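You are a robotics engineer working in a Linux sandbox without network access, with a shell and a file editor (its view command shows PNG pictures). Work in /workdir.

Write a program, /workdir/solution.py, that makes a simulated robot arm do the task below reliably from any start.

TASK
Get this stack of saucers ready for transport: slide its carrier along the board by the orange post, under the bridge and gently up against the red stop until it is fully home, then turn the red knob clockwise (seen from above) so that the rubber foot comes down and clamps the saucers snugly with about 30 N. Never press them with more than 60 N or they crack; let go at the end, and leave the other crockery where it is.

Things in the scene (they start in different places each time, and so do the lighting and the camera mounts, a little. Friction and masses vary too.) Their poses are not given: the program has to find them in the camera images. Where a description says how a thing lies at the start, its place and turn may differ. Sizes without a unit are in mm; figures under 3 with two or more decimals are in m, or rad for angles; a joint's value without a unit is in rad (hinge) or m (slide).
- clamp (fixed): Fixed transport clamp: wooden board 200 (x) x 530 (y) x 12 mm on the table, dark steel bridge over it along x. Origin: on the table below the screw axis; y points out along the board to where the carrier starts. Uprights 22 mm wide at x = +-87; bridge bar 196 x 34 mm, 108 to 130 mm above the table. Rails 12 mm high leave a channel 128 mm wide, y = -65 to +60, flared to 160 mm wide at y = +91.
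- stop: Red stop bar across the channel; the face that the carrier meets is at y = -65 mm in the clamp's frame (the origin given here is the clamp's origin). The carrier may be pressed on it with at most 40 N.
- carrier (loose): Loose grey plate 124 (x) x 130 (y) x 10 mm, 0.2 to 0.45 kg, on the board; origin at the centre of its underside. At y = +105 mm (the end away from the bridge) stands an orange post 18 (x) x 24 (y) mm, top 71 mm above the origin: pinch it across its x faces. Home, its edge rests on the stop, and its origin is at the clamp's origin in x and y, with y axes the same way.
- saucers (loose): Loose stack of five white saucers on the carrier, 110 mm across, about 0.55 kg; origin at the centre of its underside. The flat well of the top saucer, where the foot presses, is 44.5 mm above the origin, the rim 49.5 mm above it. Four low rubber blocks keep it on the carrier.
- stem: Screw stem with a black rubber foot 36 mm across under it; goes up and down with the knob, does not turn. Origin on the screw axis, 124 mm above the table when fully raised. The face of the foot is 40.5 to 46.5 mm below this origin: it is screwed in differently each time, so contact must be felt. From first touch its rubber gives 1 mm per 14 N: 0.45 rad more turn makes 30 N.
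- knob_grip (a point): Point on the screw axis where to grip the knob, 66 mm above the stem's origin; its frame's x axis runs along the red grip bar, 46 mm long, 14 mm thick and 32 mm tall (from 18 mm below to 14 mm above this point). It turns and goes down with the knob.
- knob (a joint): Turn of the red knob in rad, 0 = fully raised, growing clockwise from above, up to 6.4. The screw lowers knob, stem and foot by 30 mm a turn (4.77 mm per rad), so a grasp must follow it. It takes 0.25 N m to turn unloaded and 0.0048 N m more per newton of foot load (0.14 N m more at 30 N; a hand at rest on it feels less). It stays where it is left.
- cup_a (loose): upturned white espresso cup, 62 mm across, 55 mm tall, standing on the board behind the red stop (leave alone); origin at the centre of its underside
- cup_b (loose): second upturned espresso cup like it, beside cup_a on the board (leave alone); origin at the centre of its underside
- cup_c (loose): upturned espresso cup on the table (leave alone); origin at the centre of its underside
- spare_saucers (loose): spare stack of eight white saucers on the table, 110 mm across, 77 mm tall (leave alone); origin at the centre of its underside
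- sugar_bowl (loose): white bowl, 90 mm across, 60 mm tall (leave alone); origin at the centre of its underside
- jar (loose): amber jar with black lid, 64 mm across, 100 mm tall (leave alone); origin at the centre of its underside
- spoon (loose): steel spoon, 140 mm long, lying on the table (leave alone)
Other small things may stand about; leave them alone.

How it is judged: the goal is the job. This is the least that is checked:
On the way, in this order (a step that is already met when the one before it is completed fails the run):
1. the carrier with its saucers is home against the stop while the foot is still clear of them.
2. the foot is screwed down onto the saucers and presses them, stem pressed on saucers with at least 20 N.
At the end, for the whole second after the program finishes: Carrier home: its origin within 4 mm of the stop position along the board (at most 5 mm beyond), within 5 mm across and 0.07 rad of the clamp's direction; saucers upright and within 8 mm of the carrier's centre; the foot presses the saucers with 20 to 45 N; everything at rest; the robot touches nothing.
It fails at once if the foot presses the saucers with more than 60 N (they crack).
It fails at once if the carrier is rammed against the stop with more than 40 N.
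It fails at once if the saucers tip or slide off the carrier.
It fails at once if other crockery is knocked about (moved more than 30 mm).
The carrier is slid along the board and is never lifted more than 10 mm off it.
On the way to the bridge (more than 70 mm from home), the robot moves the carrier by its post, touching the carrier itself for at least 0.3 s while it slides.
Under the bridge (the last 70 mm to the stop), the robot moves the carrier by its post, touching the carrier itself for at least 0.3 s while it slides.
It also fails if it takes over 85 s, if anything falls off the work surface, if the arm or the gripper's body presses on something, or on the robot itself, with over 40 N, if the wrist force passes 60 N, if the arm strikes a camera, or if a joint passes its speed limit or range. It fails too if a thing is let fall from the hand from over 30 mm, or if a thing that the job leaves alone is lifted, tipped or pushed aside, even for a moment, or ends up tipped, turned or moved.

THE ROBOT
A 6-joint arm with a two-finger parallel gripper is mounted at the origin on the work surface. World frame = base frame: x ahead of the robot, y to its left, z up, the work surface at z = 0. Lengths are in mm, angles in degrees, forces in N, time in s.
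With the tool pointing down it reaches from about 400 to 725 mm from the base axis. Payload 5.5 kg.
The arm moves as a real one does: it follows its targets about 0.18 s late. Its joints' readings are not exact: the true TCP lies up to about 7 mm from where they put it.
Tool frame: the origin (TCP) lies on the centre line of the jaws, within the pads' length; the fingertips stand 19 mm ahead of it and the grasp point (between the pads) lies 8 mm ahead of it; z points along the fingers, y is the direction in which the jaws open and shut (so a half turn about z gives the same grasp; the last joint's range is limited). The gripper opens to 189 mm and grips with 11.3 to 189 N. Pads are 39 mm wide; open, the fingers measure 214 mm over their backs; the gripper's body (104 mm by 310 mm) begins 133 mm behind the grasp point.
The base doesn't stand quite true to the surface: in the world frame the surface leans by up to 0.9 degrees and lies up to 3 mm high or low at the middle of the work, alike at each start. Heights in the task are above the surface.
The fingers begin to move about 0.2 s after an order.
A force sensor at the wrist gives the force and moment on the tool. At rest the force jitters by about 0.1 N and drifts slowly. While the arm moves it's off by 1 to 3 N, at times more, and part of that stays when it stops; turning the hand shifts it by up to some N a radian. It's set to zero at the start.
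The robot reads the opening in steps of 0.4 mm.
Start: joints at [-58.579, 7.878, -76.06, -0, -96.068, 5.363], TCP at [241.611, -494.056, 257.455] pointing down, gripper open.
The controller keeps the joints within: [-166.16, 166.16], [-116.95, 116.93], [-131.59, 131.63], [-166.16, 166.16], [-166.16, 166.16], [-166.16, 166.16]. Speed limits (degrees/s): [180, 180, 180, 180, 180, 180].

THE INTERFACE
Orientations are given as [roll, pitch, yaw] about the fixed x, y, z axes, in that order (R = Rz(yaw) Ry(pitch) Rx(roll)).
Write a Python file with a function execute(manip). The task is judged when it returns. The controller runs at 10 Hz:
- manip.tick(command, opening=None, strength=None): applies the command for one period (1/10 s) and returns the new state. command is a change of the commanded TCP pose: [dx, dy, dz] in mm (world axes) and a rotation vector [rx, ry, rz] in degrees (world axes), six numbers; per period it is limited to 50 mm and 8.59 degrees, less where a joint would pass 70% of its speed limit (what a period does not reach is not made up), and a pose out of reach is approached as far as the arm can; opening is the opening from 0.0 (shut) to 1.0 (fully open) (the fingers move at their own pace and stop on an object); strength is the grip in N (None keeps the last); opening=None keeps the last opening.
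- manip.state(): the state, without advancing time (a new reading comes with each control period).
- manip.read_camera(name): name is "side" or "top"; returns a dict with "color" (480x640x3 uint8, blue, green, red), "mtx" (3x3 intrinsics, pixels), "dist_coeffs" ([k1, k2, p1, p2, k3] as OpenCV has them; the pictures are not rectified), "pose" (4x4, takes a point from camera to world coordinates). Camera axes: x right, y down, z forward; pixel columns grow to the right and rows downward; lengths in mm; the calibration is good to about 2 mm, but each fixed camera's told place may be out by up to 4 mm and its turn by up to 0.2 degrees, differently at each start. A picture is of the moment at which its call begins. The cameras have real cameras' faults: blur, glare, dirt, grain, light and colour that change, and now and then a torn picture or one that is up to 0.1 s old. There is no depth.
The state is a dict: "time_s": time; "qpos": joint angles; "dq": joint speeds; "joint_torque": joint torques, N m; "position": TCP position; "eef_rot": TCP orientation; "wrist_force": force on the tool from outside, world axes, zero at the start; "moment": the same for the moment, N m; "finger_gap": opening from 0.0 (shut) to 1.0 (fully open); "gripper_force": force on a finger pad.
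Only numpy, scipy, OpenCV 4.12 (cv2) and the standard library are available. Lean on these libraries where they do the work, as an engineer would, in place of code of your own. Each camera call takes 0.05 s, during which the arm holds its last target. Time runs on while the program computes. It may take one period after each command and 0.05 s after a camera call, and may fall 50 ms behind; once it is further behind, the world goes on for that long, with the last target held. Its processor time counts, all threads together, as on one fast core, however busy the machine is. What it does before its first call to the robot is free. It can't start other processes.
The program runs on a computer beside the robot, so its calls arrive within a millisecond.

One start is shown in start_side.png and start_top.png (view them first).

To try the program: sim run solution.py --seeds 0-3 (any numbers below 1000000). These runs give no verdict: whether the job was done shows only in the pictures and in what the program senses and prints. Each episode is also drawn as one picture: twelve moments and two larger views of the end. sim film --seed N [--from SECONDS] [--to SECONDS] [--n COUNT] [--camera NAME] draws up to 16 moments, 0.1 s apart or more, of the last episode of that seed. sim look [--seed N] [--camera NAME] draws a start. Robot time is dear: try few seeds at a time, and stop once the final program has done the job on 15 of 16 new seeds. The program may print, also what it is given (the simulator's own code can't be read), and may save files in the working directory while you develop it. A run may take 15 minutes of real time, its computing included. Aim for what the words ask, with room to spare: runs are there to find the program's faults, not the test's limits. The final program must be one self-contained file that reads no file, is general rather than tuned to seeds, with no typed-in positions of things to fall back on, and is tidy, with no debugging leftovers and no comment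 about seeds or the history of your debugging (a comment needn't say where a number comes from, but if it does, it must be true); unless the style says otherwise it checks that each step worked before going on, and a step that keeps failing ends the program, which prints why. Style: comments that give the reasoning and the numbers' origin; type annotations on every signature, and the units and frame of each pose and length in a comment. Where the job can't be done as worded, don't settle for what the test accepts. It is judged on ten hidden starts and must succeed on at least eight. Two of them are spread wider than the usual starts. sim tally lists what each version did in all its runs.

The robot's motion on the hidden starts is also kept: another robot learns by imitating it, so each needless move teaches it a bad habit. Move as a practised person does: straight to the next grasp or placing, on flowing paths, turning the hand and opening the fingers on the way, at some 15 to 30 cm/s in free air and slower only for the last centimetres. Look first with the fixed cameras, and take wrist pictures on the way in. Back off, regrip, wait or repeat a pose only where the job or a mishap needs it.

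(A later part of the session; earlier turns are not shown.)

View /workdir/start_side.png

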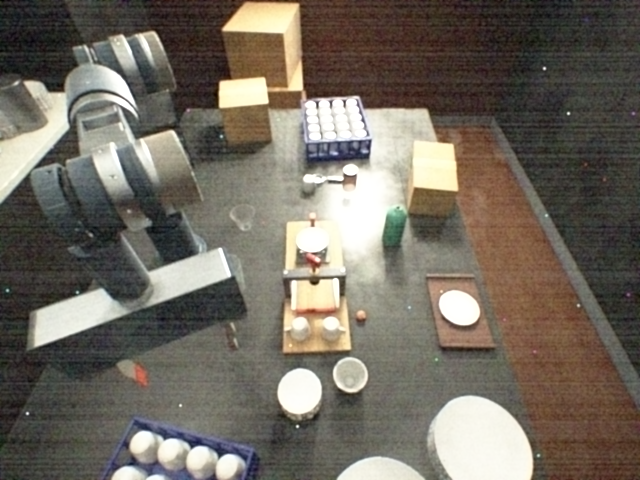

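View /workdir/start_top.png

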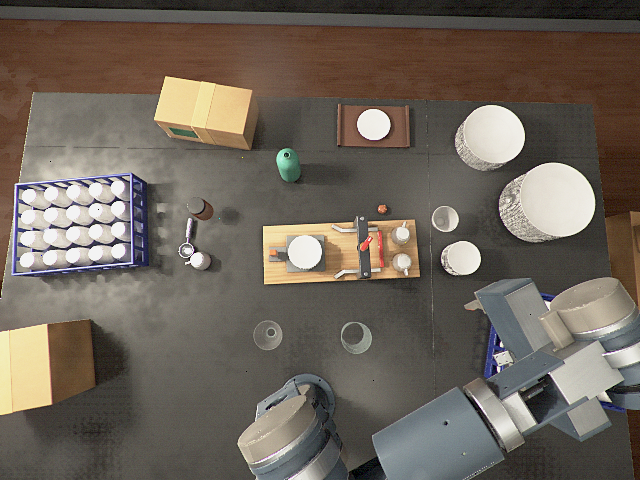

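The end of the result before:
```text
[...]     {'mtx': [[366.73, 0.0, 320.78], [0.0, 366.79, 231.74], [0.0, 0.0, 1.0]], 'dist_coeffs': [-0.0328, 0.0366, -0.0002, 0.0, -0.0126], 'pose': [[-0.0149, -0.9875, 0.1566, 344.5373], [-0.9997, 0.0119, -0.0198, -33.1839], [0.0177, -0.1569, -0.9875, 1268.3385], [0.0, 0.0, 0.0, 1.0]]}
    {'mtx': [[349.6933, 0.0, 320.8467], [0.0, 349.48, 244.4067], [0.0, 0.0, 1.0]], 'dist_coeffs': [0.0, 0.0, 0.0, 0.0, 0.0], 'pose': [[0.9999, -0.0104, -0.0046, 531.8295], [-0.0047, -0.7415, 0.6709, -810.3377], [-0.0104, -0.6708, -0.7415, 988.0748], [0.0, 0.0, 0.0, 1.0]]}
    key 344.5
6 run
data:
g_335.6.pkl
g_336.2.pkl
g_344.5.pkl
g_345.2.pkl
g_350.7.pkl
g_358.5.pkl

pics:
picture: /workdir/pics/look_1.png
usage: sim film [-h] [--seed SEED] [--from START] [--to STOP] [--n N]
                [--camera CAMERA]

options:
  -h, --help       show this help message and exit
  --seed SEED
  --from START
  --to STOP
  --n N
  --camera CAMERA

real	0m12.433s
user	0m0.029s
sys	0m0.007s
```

```bash
cd /workdir; cat > v1.py <<'E'
import pickle,glob,cv2,numpy as np
fs=sorted(glob.glob('data/g_*.pkl'))
rows=[];crops=[];sc=[]
for f in fs:
    d=pickle.load(open(f,'rb'))
    rows.append(np.hstack([d['top'][0]['color'],d['side'][0]['color']]))
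    crops.append(cv2.resize(d['top'][0]['color'][190:310,230:450],None,fx=4,fy=4,interpolation=cv2.INTER_CUBIC))
    sc.append(cv2.resize(d['side'][0]['color'][190:370,250:400],None,fx=4,fy=4,interpolation=cv2.INTER_CUBIC))
cv2.imwrite('a.png',np.vstack([np.hstack(rows[i:i+2]) for i in (0,2,4)]))
cv2.imwrite('b.png',np.vstack([np.hstack(crops[i:i+2]) for i in (0,2,4)]))
cv2.imwrite('c.png',np.vstack([np.hstack(sc[i:i+3]) for i in (0,3)]))
E
python3 v1.py
```

View /workdir/a.png

View /workdir/b.png

View /workdir/c.png

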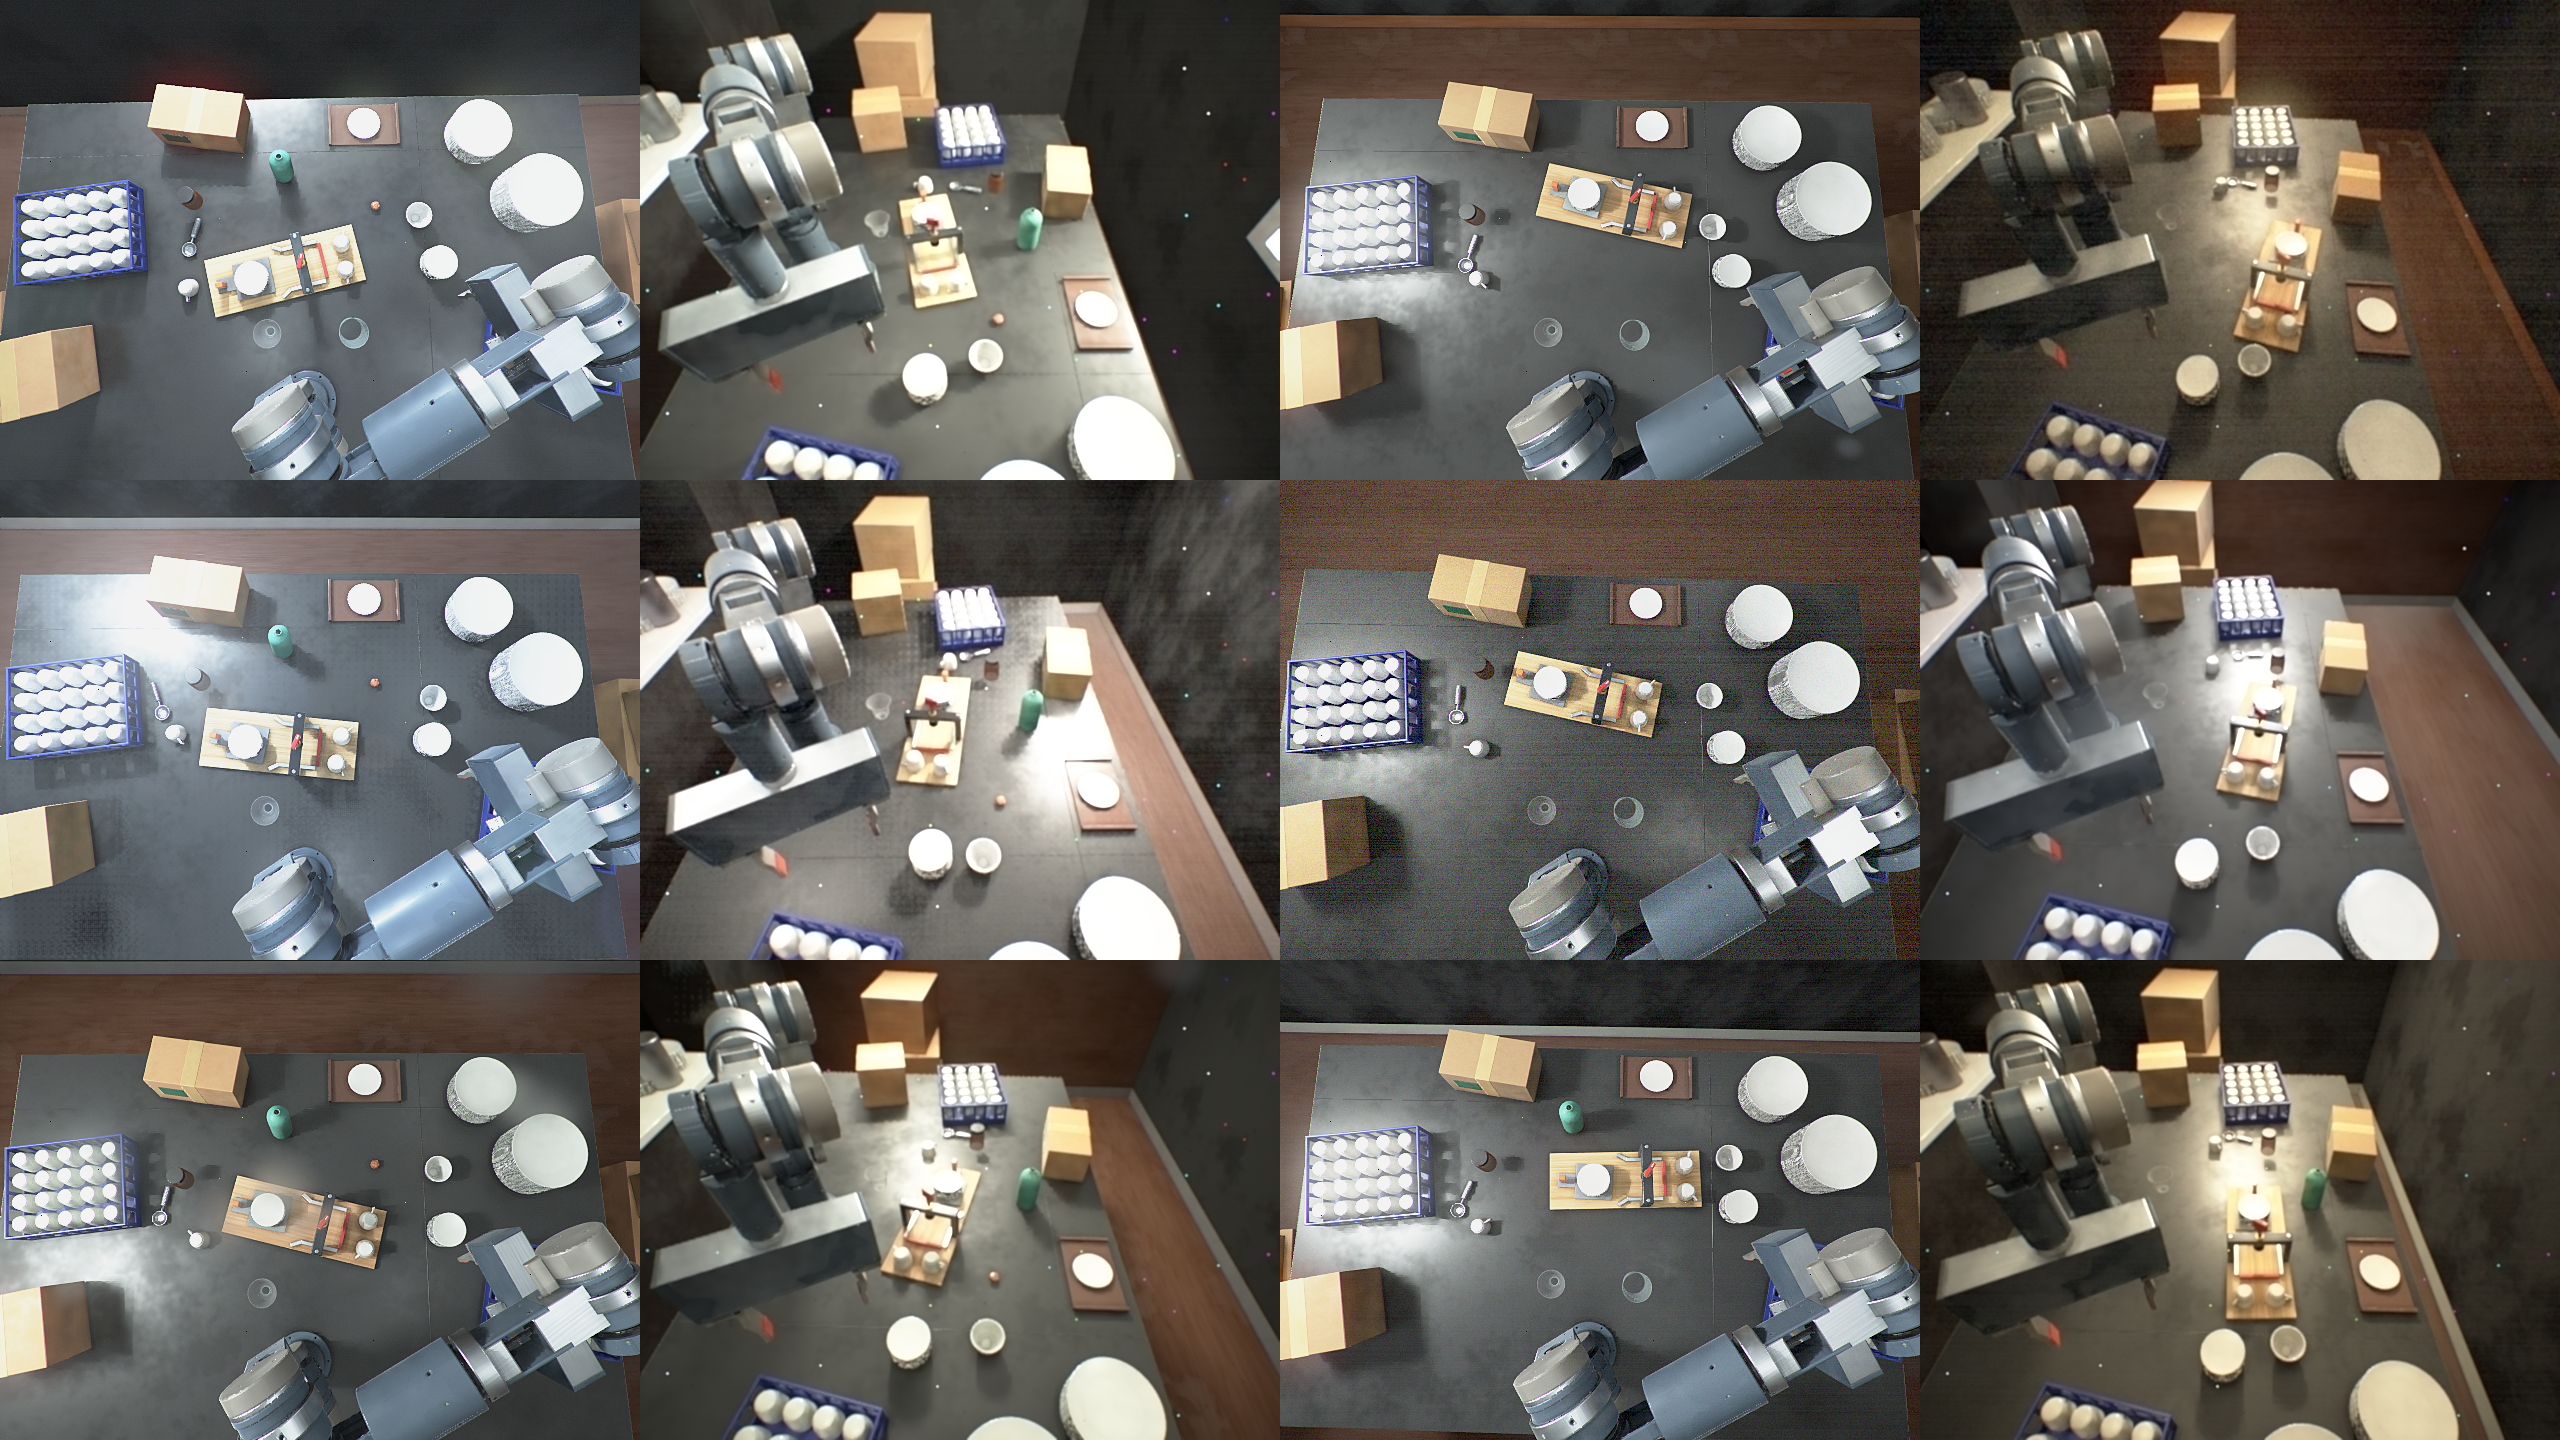

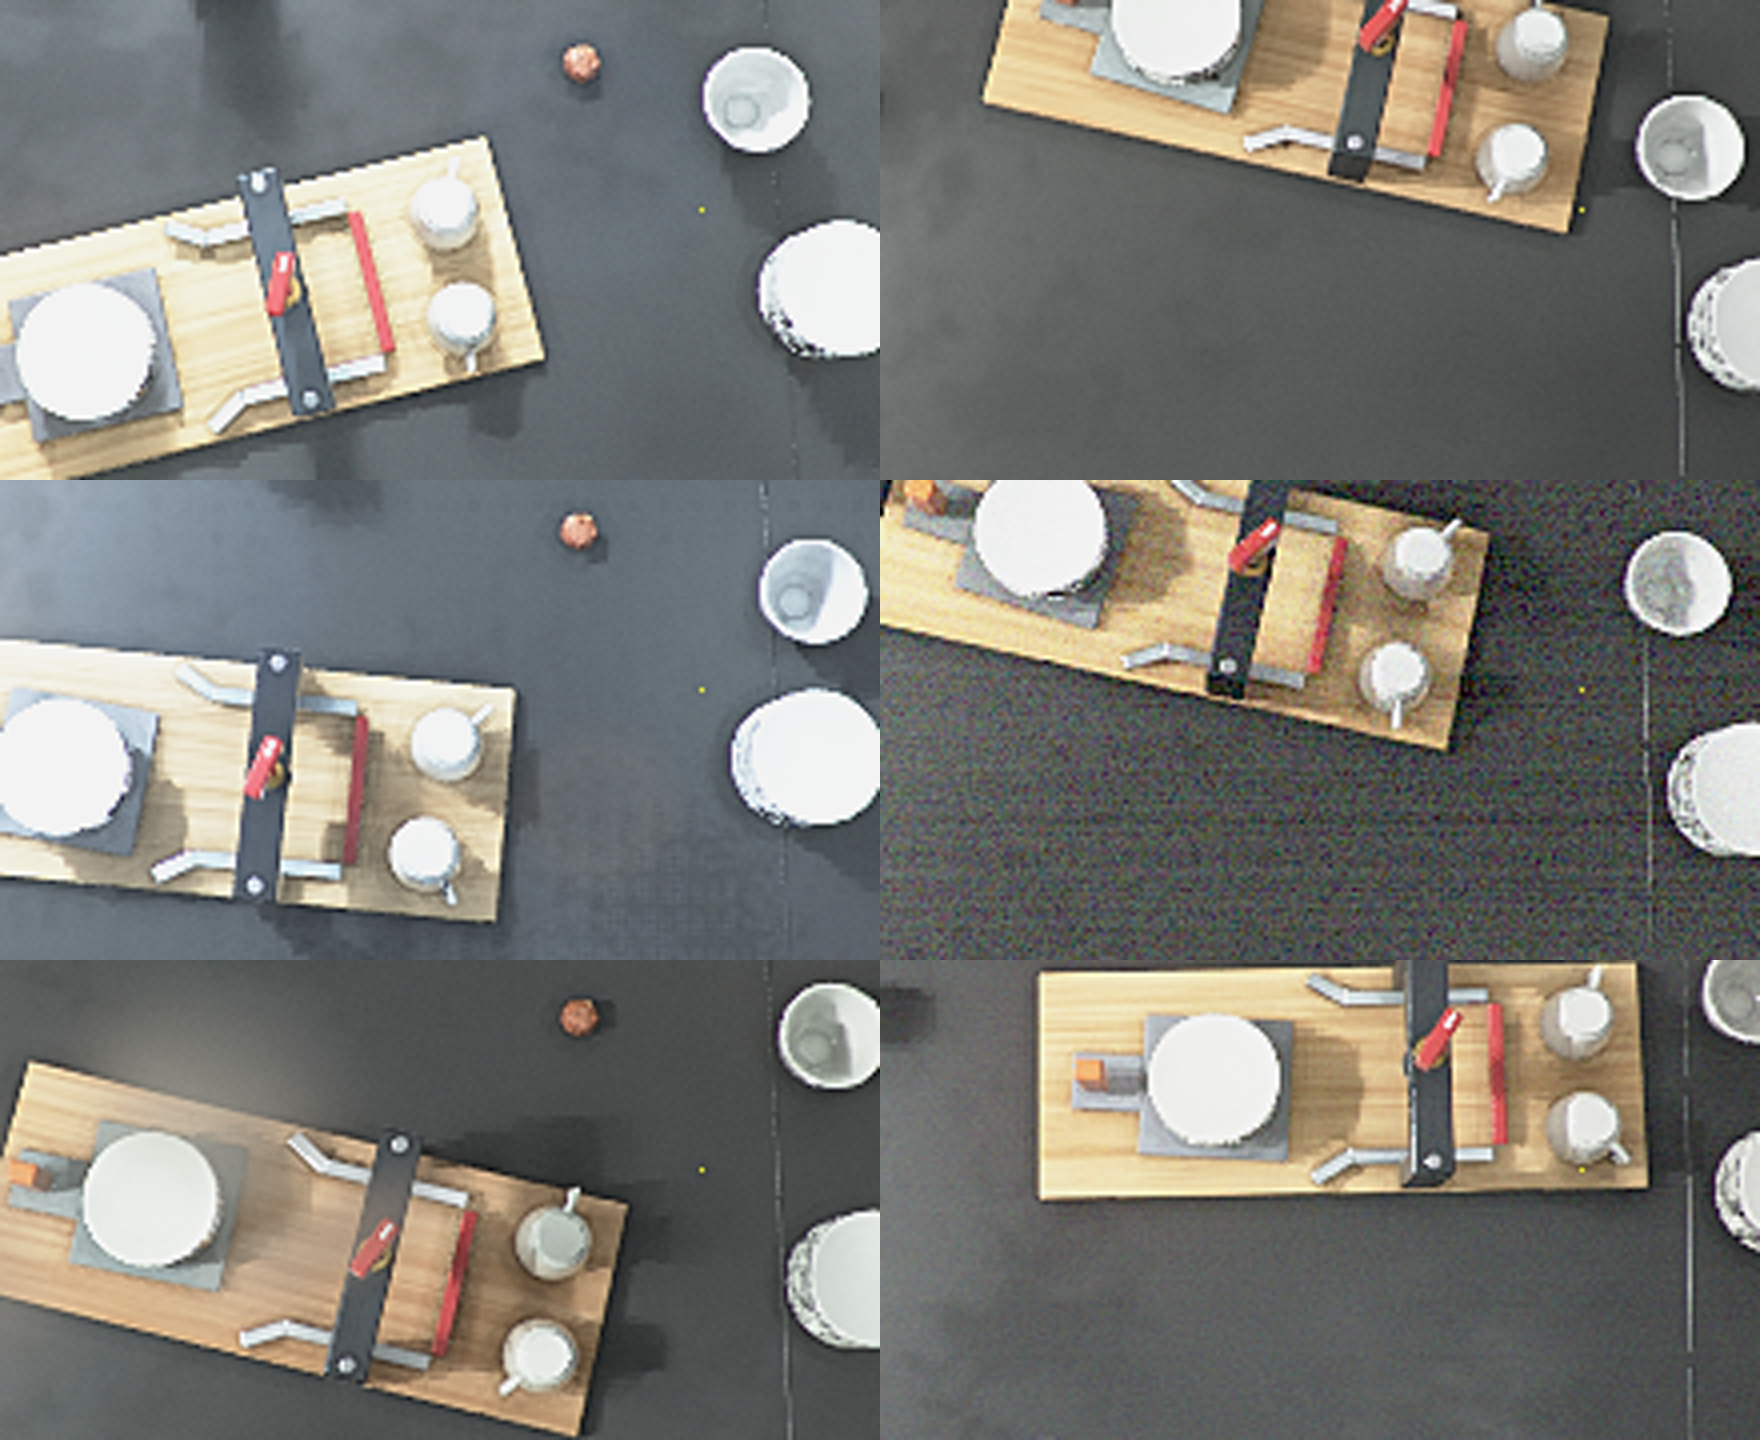

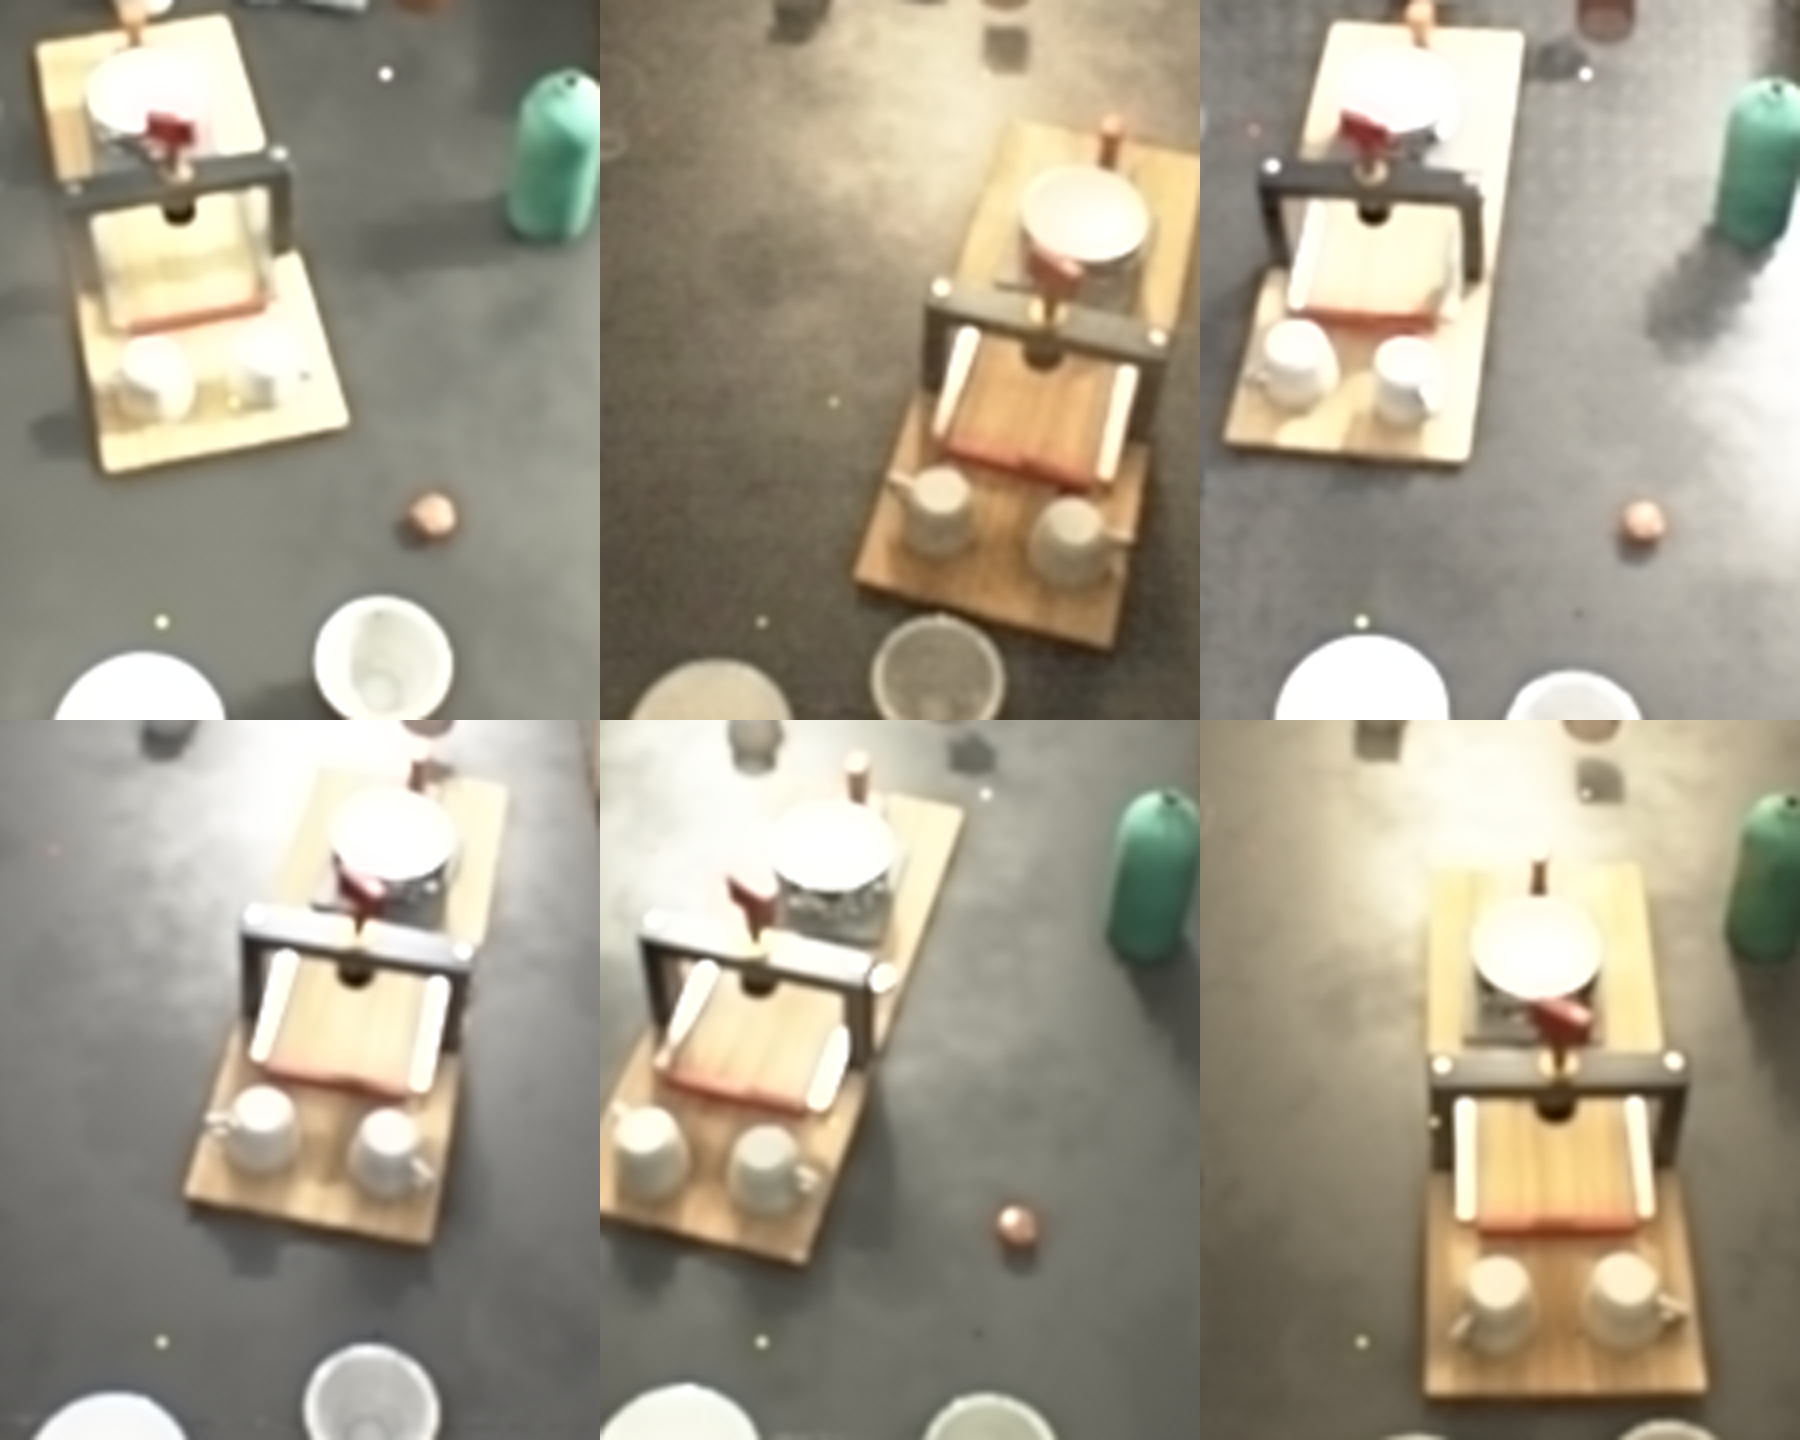

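```bash
cd /workdir; cat > v2.py <<'E'
import pickle,glob,cv2,numpy as np,time
from scipy.ndimage import map_coordinates
from scipy.optimize import least_squares
def proj(c,P):
    T=np.linalg.inv(c['pose']);sh=P.shape[:-1]
    p=P.reshape(-1,3)@T[:3,:3].T+T[:3,3]
    return cv2.projectPoints(p,np.zeros(3),np.zeros(3),np.array(c['mtx']),np.array(c['dist_coeffs']))[0].reshape(*sh,2).astype(np.float32)
def W(p,xy,z):
    c,s=np.cos(p[2]),np.sin(p[2]);xy=np.asarray(xy,float)
    return np.stack([p[0]+c*xy[...,0]-s*xy[...,1],p[1]+s*xy[...,0]+c*xy[...,1],z+0*xy[...,0]],-1)
def ortho(c,im,p,xs,ys,z):
    g=np.stack(np.meshgrid(xs,ys),-1);return cv2.remap(im,proj(c,W(p,g,z)),None,cv2.INTER_CUBIC)
out=[];o2=[]
for f in sorted(glob.glob('data/g_*.pkl')):
    d=pickle.load(open(f,'rb'));c=d['top'][0]
    im=np.median([k['color'] for k in d['top'][:3]],0).astype(np.uint8)
    xs=np.arange(300,800,2.);ys=np.arange(-500,500,2.)
    o=cv2.GaussianBlur(ortho(c,im,(0,0,0),xs,ys,12),(0,0),1).astype(float)
    m=((o[...,2]-o[...,0])>30).astype(np.uint8)
    n,l,st,ce=cv2.connectedComponentsWithStats(m)
    pts=np.argwhere(np.isin(l,[i for i in range(1,n) if st[i,4]>1500]))[:,::-1]
    r=cv2.minAreaRect(pts.astype(np.float32));a=r[2]
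    if r[1][0]>r[1][1]:a-=90
    p=(300+2*r[0][0],-500+2*r[0][1],np.radians(a));print(f,p,np.array(r[1])*2)
    xs=np.arange(-130,130,.8);ys=np.arange(290,-290,-.8)
    out.append(ortho(c,im,p,xs,ys,22))
    b=ortho(c,im,p,np.arange(35,70.),np.arange(-130,-20.),130).mean((1,2)); k=np.where(b<(b.min()+np.median(b))/2)[0];print('bridge',k.min()-130,k.max()-130)
    b=ortho(c,im,p,np.arange(-40,40.),np.arange(-180,-110.),28).astype(float);b=(b[...,2]-b[...,1]).mean(1); k=np.where(b>(b.max()+np.median(b))/2)[0];print('stop',k.min()-180,k.max()-180)
    o2.append(ortho(c,im,p,np.arange(-65,65,.4),np.arange(-10,-140,-.4),202))
cv2.imwrite('a.png',np.vstack([np.hstack(out),np.hstack(o2)]))
E
python3 v2.py
```

View /workdir/a.png

```text
data/g_335.6.pkl (408.77796173095703, 77.5926513671875, np.float64(0.22762394034703046)) [170.23825073 527.96429443]
bridge -82 -49
stop -141 -130
data/g_336.2.pkl (658.1402893066406, -83.97625732421875, np.float64(-0.21293837127946566)) [530.1282959  204.09461975]
bridge -82 -51
stop -140 -131
data/g_344.5.pkl (418.4399871826172, -83.9200439453125, np.float64(1.4288992423318942)) [186.39337158 193.18157959]
bridge -86 -46
stop -116 -111
data/g_345.2.pkl (622.2991333007812, 0.58135986328125, np.float64(-0.20500002070215745)) [533.05499268 203.99362183]
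bridge -82 -50
stop -140 -131
data/g_350.7.pkl (453.4117736816406, -2.35296630859375, np.float64(-0.24497859603809996)) [530.66790771 201.78962708]
bridge -130 -50
stop -141 -131
data/g_358.5.pkl (578.1405029296875, -114.18499755859375, np.float64(0.04408905628756052)) [203.65483093 531.92376709]
bridge -81 -53
stop -140 -129
```

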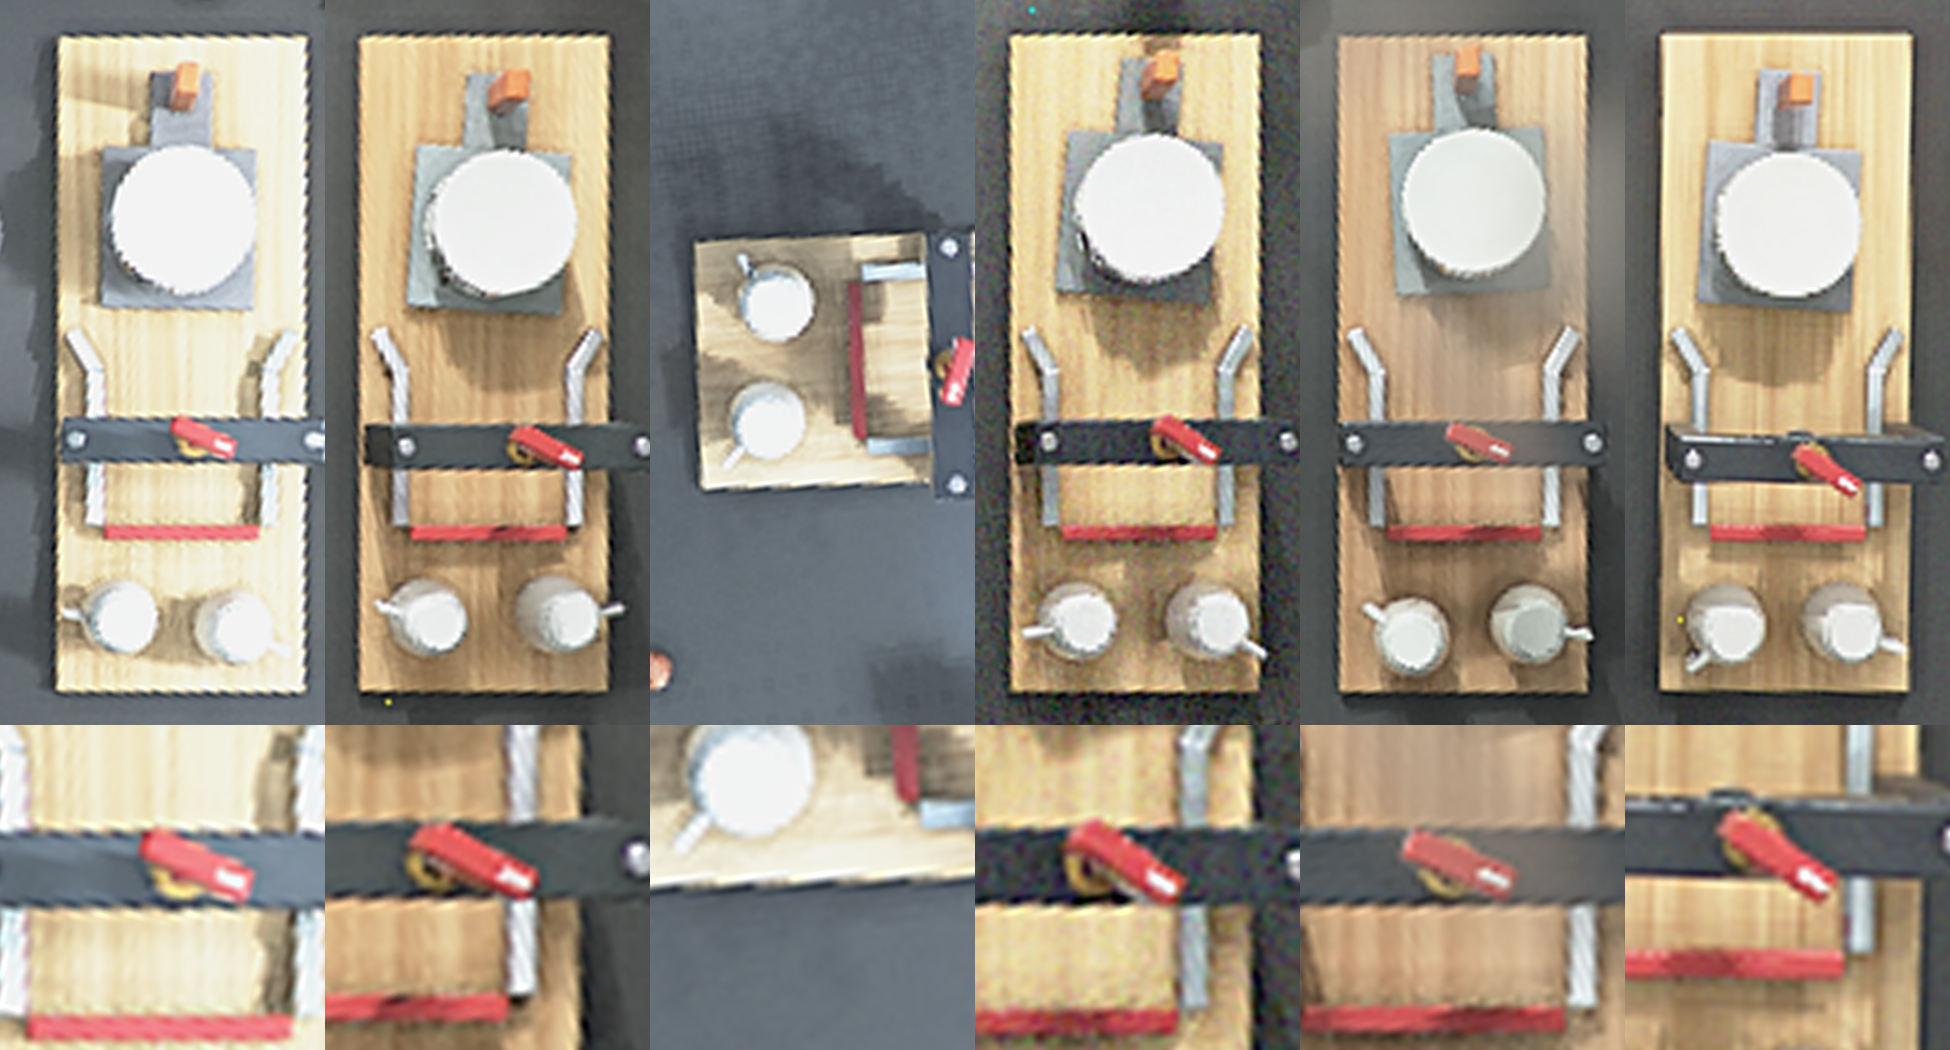

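```bash
cd /workdir; cat > vis.py <<'E'
from __future__ import annotations

import itertools
from dataclasses import dataclass
from typing import Any, Callable, Iterable, Sequence

import cv2
import numpy as np
from scipy.interpolate import BPoly
from scipy.ndimage import map_coordinates
from scipy.optimize import minimize
from scipy.spatial.transform import Rotation

Array = np.ndarray
Box = tuple  # (x0, x1, y0, y1, z0, z1), mm: x, y in the part's frame, z above the table

# Shapes. Sizes are the task's, except those marked "seen": these were read off
# rectified top pictures, and the stop's height is a guess that hardly shows from above.
BOARD: Box = (-100, 100, -200, 330, 0, 12)  # clamp frame; its place along y seen
BRIDGE: Box = (-98, 98, -17, 17, 108, 130)  # clamp frame
STOP: Box = (-61, 61, -77, -65, 12, 28)  # clamp frame; length and thickness seen
PLATE: Box = (-62, 62, -65, 65, 12, 22)  # carrier frame
TONGUE: Box = (-24, 24, 65, 124, 12, 22)  # carrier frame; the strip under the post, seen
POST: Box = (-9, 9, 93, 117, 22, 83)  # carrier frame
BAR: Box = (-23, 23, -7, 7, 172, 204)  # knob frame; the grip bar, fully raised


class StepFailed(Exception):
    """A step did not work; the message says why."""


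# ------------------------------------------------------------------ geometry

def unit(angle: float) -> Array:
    """Level unit vector (world) at `angle` rad from world x."""
    return np.array([np.cos(angle), np.sin(angle), 0.0])


def to_world(pose: Array, points: Any) -> Array:
    """Points (..., 3; mm) in the frame of a planar pose -> world, mm."""
    axes = np.array([unit(pose[2]), unit(pose[2] + np.pi / 2), [0.0, 0.0, 1.0]])
    return np.asarray(points, float) @ axes + [pose[0], pose[1], 0.0]


def corners(box: Box) -> Array:
    """The eight corners of a box, mm in its own frame."""
    return np.array(list(itertools.product(box[0:2], box[2:4], box[4:6])), float)


def wrap(angle: float, period: float = 2 * np.pi) -> float:
    """The angle (rad) brought to within half a period of zero."""
    return (angle + period / 2) % period - period / 2


# -------------------------------------------------------------------- seeing

class TopView:
    """A picture from the top camera (the side one is too blurred and dazzled to add much)."""

    def __init__(self, manip: Any) -> None:
        # The median of five frames takes out grain and a torn frame or two.
        shots = [manip.read_camera("top") for _ in range(5)]
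        image = np.sort([shot["color"] for shot in shots], axis=0)[2].astype(np.float32)
        blue, green, red = cv2.split(cv2.GaussianBlur(image, (0, 0), 0.6))
        self.warm = red - blue  # high on wood; about 0 on the table, steel and china
        self.red = (red - green) - np.maximum(green - blue, 0) / 2  # high on stop, knob and post
        self.mtx = np.asarray(shots[0]["mtx"], float)
        self.dist = np.asarray(shots[0]["dist_coeffs"], float)
        from_world = np.linalg.inv(shots[0]["pose"])  # world -> camera, mm
        self.rvec, self.tvec = cv2.Rodrigues(from_world[:3, :3])[0], from_world[:3, 3].copy()

    def pixels(self, points: Array) -> Array:
        """World points (..., 3; mm) -> pixels (..., 2; column, row)."""
        flat = cv2.projectPoints(points.reshape(-1, 3), self.rvec, self.tvec, self.mtx, self.dist)[0]
        return flat.reshape(*points.shape[:-1], 2).astype(np.float32)

    def plan(self, pose: Array, xs: Array, ys: Array, height: float) -> Array:
        """Plan view of (is wood, is red), each 0..1, on a grid (mm, frame of `pose`) at `height` mm."""
        grid = np.stack(np.meshgrid(xs, ys, [height]), axis=-1)[:, :, 0]
        masks = cv2.merge([np.clip((self.warm - 10) / 30, 0, 1), np.clip((self.red - 25) / 30, 0, 1)])
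        return cv2.remap(masks, self.pixels(to_world(pose, grid)), None, cv2.INTER_LINEAR)

    def contrast(self, image: Array, pose: Array, box: Box, reach: float = 1.0) -> float:
        """Mean of `image` `reach` pixels inside the box's silhouette, less the mean as far outside."""
        hull = cv2.convexHull(self.pixels(to_world(pose, corners(box))))[:, 0].astype(float)
        sides = np.roll(hull, -1, axis=0) - hull
        lengths = np.linalg.norm(sides, axis=1) + 1e-9
        inward = reach * sides[:, ::-1] * [-1, 1] / lengths[:, None]
        count = max(box[1] - box[0], box[3] - box[2]) // 3  # about one sample per 3.4 mm pixel
        rim = hull + ((np.arange(count) + 0.5) / count)[:, None, None] * sides
        inner, outer = map_coordinates(image, np.array([rim + inward, rim - inward]).T[::-1], order=1).T
        return float(np.average((inner - outer).mean(axis=0), weights=lengths))


def search(view: TopView, frame: Array, xs: Array, ys: Array, yaws: Iterable[float],
           sketch: Sequence[tuple[Box, tuple[float, float]]]) -> Array:
    """Rough planar pose (world) of a sketch of (box, (wood, red)) by template matching.

    xs, ys (mm) and yaws (rad) span the search in the frame of the planar pose `frame`.
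    """
    step = xs[1] - xs[0]  # mm per cell
    plan = view.plan(frame, xs, ys, PLATE[5])
    best_score, best = -np.inf, frame
    for yaw in yaws:
        shapes = [to_world(np.array([0, 0, yaw]), corners(box))[[0, 2, 6, 4], :2] / step for box, _ in sketch]
        low = np.floor(np.min(shapes, axis=(0, 1))) - 3  # a rim of three cells of background
        width, height = (np.max(shapes, axis=(0, 1)) - low + 5).astype(int)
        template = np.zeros((height, width, 2), np.float32)
        for shape, (_, colour) in zip(shapes, sketch):
            cv2.fillConvexPoly(template, np.round((shape - low) * 16).astype(np.int32), colour, shift=4)
        _, score, _, cell = cv2.minMaxLoc(cv2.matchTemplate(plan, template, cv2.TM_CCORR))
        if score > best_score:
            x, y = (cell - low) * step + [xs[0], ys[0]]
            best_score, best = score, np.append(to_world(frame, [x, y, 0])[:2], frame[2] + yaw)
    return best


def refine(score: Callable[[Array, float], float], pose: Array, radius: float,
           reaches: Sequence[float]) -> Array:
    """The planar pose (world) near `pose` with the best score, for a part `radius` mm in radius.

    A long reach (pixels) finds edges from afar; a short one then places them within a pixel.
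    """
    scale = np.array([1.0, 1.0, 1.0 / radius])  # makes a turn comparable with a shift in mm
    for reach in reaches:
        simplex = 2.0 * reach * np.vstack([np.zeros(3), np.eye(3)])
        fit = minimize(lambda shift: -score(pose + shift * scale, reach), np.zeros(3), method="Nelder-Mead",
                       options={"initial_simplex": simplex, "xatol": 0.15 * reach ** 2, "fatol": np.inf})
        pose = pose + fit.x * scale
    return pose


def find_clamp(view: TopView) -> Array:
    """Planar pose (world) of the clamp, looked for at any turn wherever the arm could work on it."""
    # Wood ringed by none tells the board from cardboard boxes; the red stop tells its ends apart.
    ring = tuple(np.add(BOARD, [-32, 32, -32, 32, 0, 0]))
    sketch = [(ring, (-1.5, 0)), (BOARD, (1, 0)), (STOP, (0, 6))]
    rough = search(view, np.zeros(3), np.arange(60, 1060, 8.0), np.arange(-800, 800, 8.0),
                   np.radians(np.arange(-180, 180, 5)), sketch)
    pose = refine(lambda p, reach: view.contrast(view.warm, p, BOARD, reach), rough, 200, (3.0, 1.0))
    print('clamp', view.contrast(view.warm, pose, BOARD), view.contrast(view.red, pose, STOP), (pose-rough).round(2))
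    return pose


def find_carrier(view: TopView, clamp: Array) -> Array:
    """Planar pose (world) of the carrier: a grey shape with an orange post on the wood."""
    ring = tuple(np.add(PLATE, [-15, 15, -15, 15, 0, 0]))
    sketch = [(ring, (1, 0)), (PLATE, (-1, 0)), (TONGUE, (-1, 0)), (POST, (0, 0))]
    rough = search(view, clamp, np.arange(-150, 150, 3.0), np.arange(-10, 420, 3.0),
                   np.radians(np.arange(-30, 31, 3)), sketch)

    def score(pose: Array, reach: float) -> float:
        # Each outline counts roughly by the length of it that shows.
        return (0.5 * view.contrast(view.red, pose, POST, reach) - view.contrast(view.warm, pose, TONGUE, reach)
                - 2.5 * view.contrast(view.warm, pose, PLATE, reach))

    pose = refine(score, rough, 80, (2.0, 1.0))
    print('carrier', view.contrast(view.warm, pose, PLATE), view.contrast(view.red, pose, POST), (pose-rough).round(2))
    return pose


def find_knob(view: TopView, clamp: Array) -> Array:
    """Planar pose (world) of the knob's red bar; its yaw is known up to a half turn."""
    def score(pose: Array, reach: float = 1.5) -> float:
        return view.contrast(view.red, pose, BAR, reach)

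    rough = max((np.append(clamp[:2], yaw) for yaw in np.radians(np.arange(0, 180, 10))), key=score)
    pose = refine(score, rough, 20, (1.0,))
    print('knob', score(pose))
    return pose
E
cat > vt.py <<'E'
import pickle,glob,time,sys,importlib,itertools,cv2,numpy as np
V=importlib.import_module(sys.argv[1])
class M:
    def __init__(s,d): s.it=itertools.cycle(d['top'])
    def read_camera(s,n): return next(s.it)
out=[]
for f in sorted(glob.glob('data/g_*.pkl')):
    d=pickle.load(open(f,'rb'));t=time.process_time()
    v=V.TopView(M(d));t1=time.process_time();c=V.find_clamp(v);t2=time.process_time();k=V.find_carrier(v,c);n=V.find_knob(v,c)
    rel=lambda p:np.append(V.to_world(np.array([0,0,-c[2]]),[*(p-c)[:2],0])[:2],np.degrees(V.wrap(p[2]-c[2],np.pi))).round(1)
    print(f,c[:2].round(1),np.degrees(c[2]).round(1),rel(k),rel(n),'t %.2f %.2f %.2f'%(t1-t,t2-t1,time.process_time()-t2))
    S=4;u=(v.pixels(V.to_world(c,[[0,65,12]]))[0]-[90,50]).astype(int)
    im=cv2.resize(d['top'][0]['color'][u[1]:u[1]+100,u[0]:u[0]+180],None,fx=S,fy=S,interpolation=cv2.INTER_CUBIC)
    for p,bs in((c,(V.BOARD,V.STOP,(-98, 98, -17, 17, 108, 130))),(k,(V.PLATE,V.TONGUE,V.POST)),(n,(V.BAR,))):
        for b in bs:
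            h=cv2.convexHull(v.pixels(V.to_world(p,V.corners(b))))
            cv2.polylines(im,[(((h-u+.5)*S-.5)*16).astype(np.int32)],True,(255,0,0),1,cv2.LINE_AA,4)
    out.append(im)
while len(out)%3: out.append(out[0]*0)
for j in range(0,len(out),15): cv2.imwrite('v%d.png'%(j//15),np.vstack([np.hstack(out[i:i+3]) for i in range(j,min(j+15,len(out)),3)]))
E
python3 vt.py vis
```

View /workdir/v0.png

```text
clamp 31.608973328811352 99.10921421404787 [ 2.02  1.49 -0.04]
carrier -40.491593643252024 24.997765454588993 [-0.34  0.64  0.03]
knob 100.21606405582934
data/g_335.6.pkl [438.   17.5] 12.8 [ -3.2 173.7  -1.3] [  0.3  -0.1 -23.8] t 0.04 0.18 0.06
clamp 57.46841640561016 84.21208567125156 [ 0.76 -3.84 -0.04]
carrier -52.59264955694541 32.453161418041915 [ 1.87  1.24 -0.01]
knob 91.07465352404886
data/g_336.2.pkl [ 644.8 -147.8] -12.2 [  1.6 171.6  -3.5] [ -1.5   0.6 -25.3] t 0.03 0.17 0.06
clamp 27.674064575915327 58.1427994544819 [ 1.2  -2.18 -0.02]
carrier -36.112340306812904 24.137985750356265 [-0.46  1.8   0.01]
knob 90.82705402160714
data/g_344.5.pkl [429.2  21.8] -6.1 [ -6.6 171.7  -5.5] [ -0.   -0.1 -16.5] t 0.04 0.17 0.06
clamp 53.08562861000078 79.13239774818912 [-2.44  1.21 -0.03]
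carrier -49.76464082580349 24.7322089074713 [ 1.69 -0.34  0.02]
knob 89.70075629618002
data/g_345.2.pkl [609.6 -62.8] -11.8 [  1.7 182.   -5. ] [ -1.5  -0.1 -31.9] t 0.05 0.17 0.06
clamp 47.70349094903021 66.9232120322124 [ 2.1  -1.82  0.02]
carrier -37.24776044795607 23.97776334012455 [-0.17  2.06 -0.01]
knob 59.90654501165392
data/g_350.7.pkl [438.1 -65.8] -14.0 [  5.3 187.    2.7] [ -0.5  -0.2 -23.3] t 0.04 0.16 0.06
clamp 43.28328443154816 80.22452057656086 [ 8.65 -2.83  0.04]
carrier -54.74198771654757 26.506307273811764 [-0.12  0.58 -0.02]
knob 91.9731450805908
data/g_358.5.pkl [ 580.7 -178.8] 2.4 [ -6.1 173.6  -4.1] [ -1.8   1.1 -33.2] t 0.04 0.16 0.06
```

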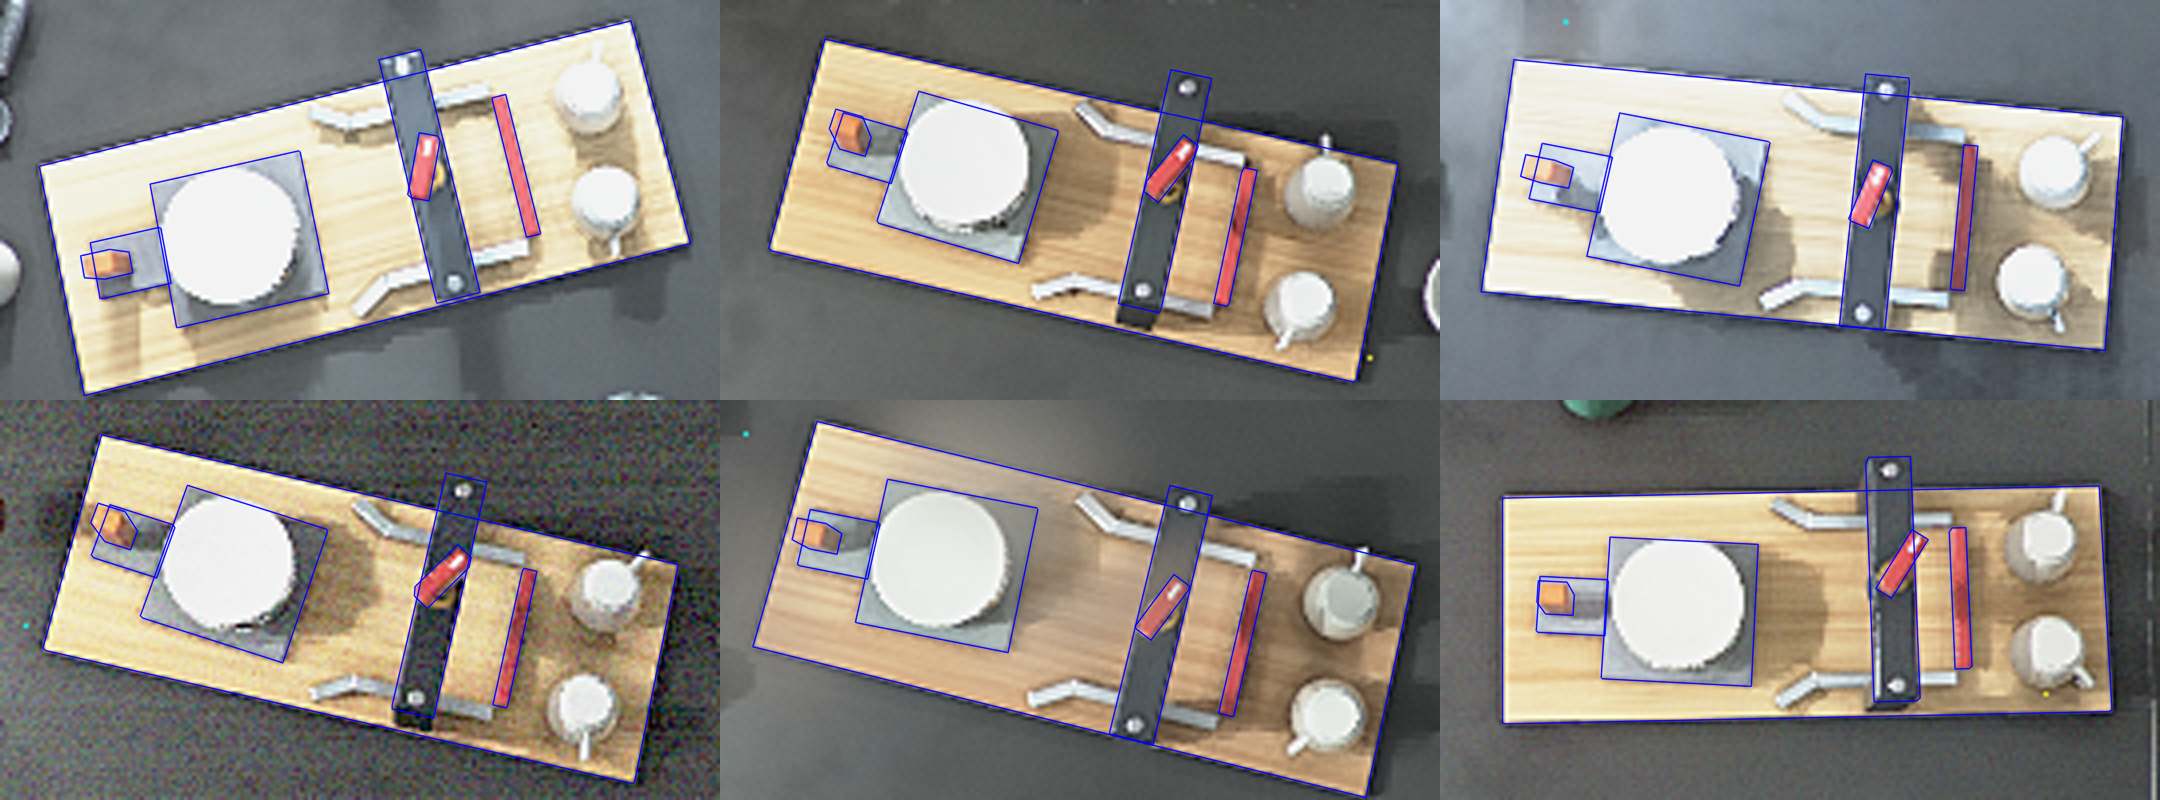

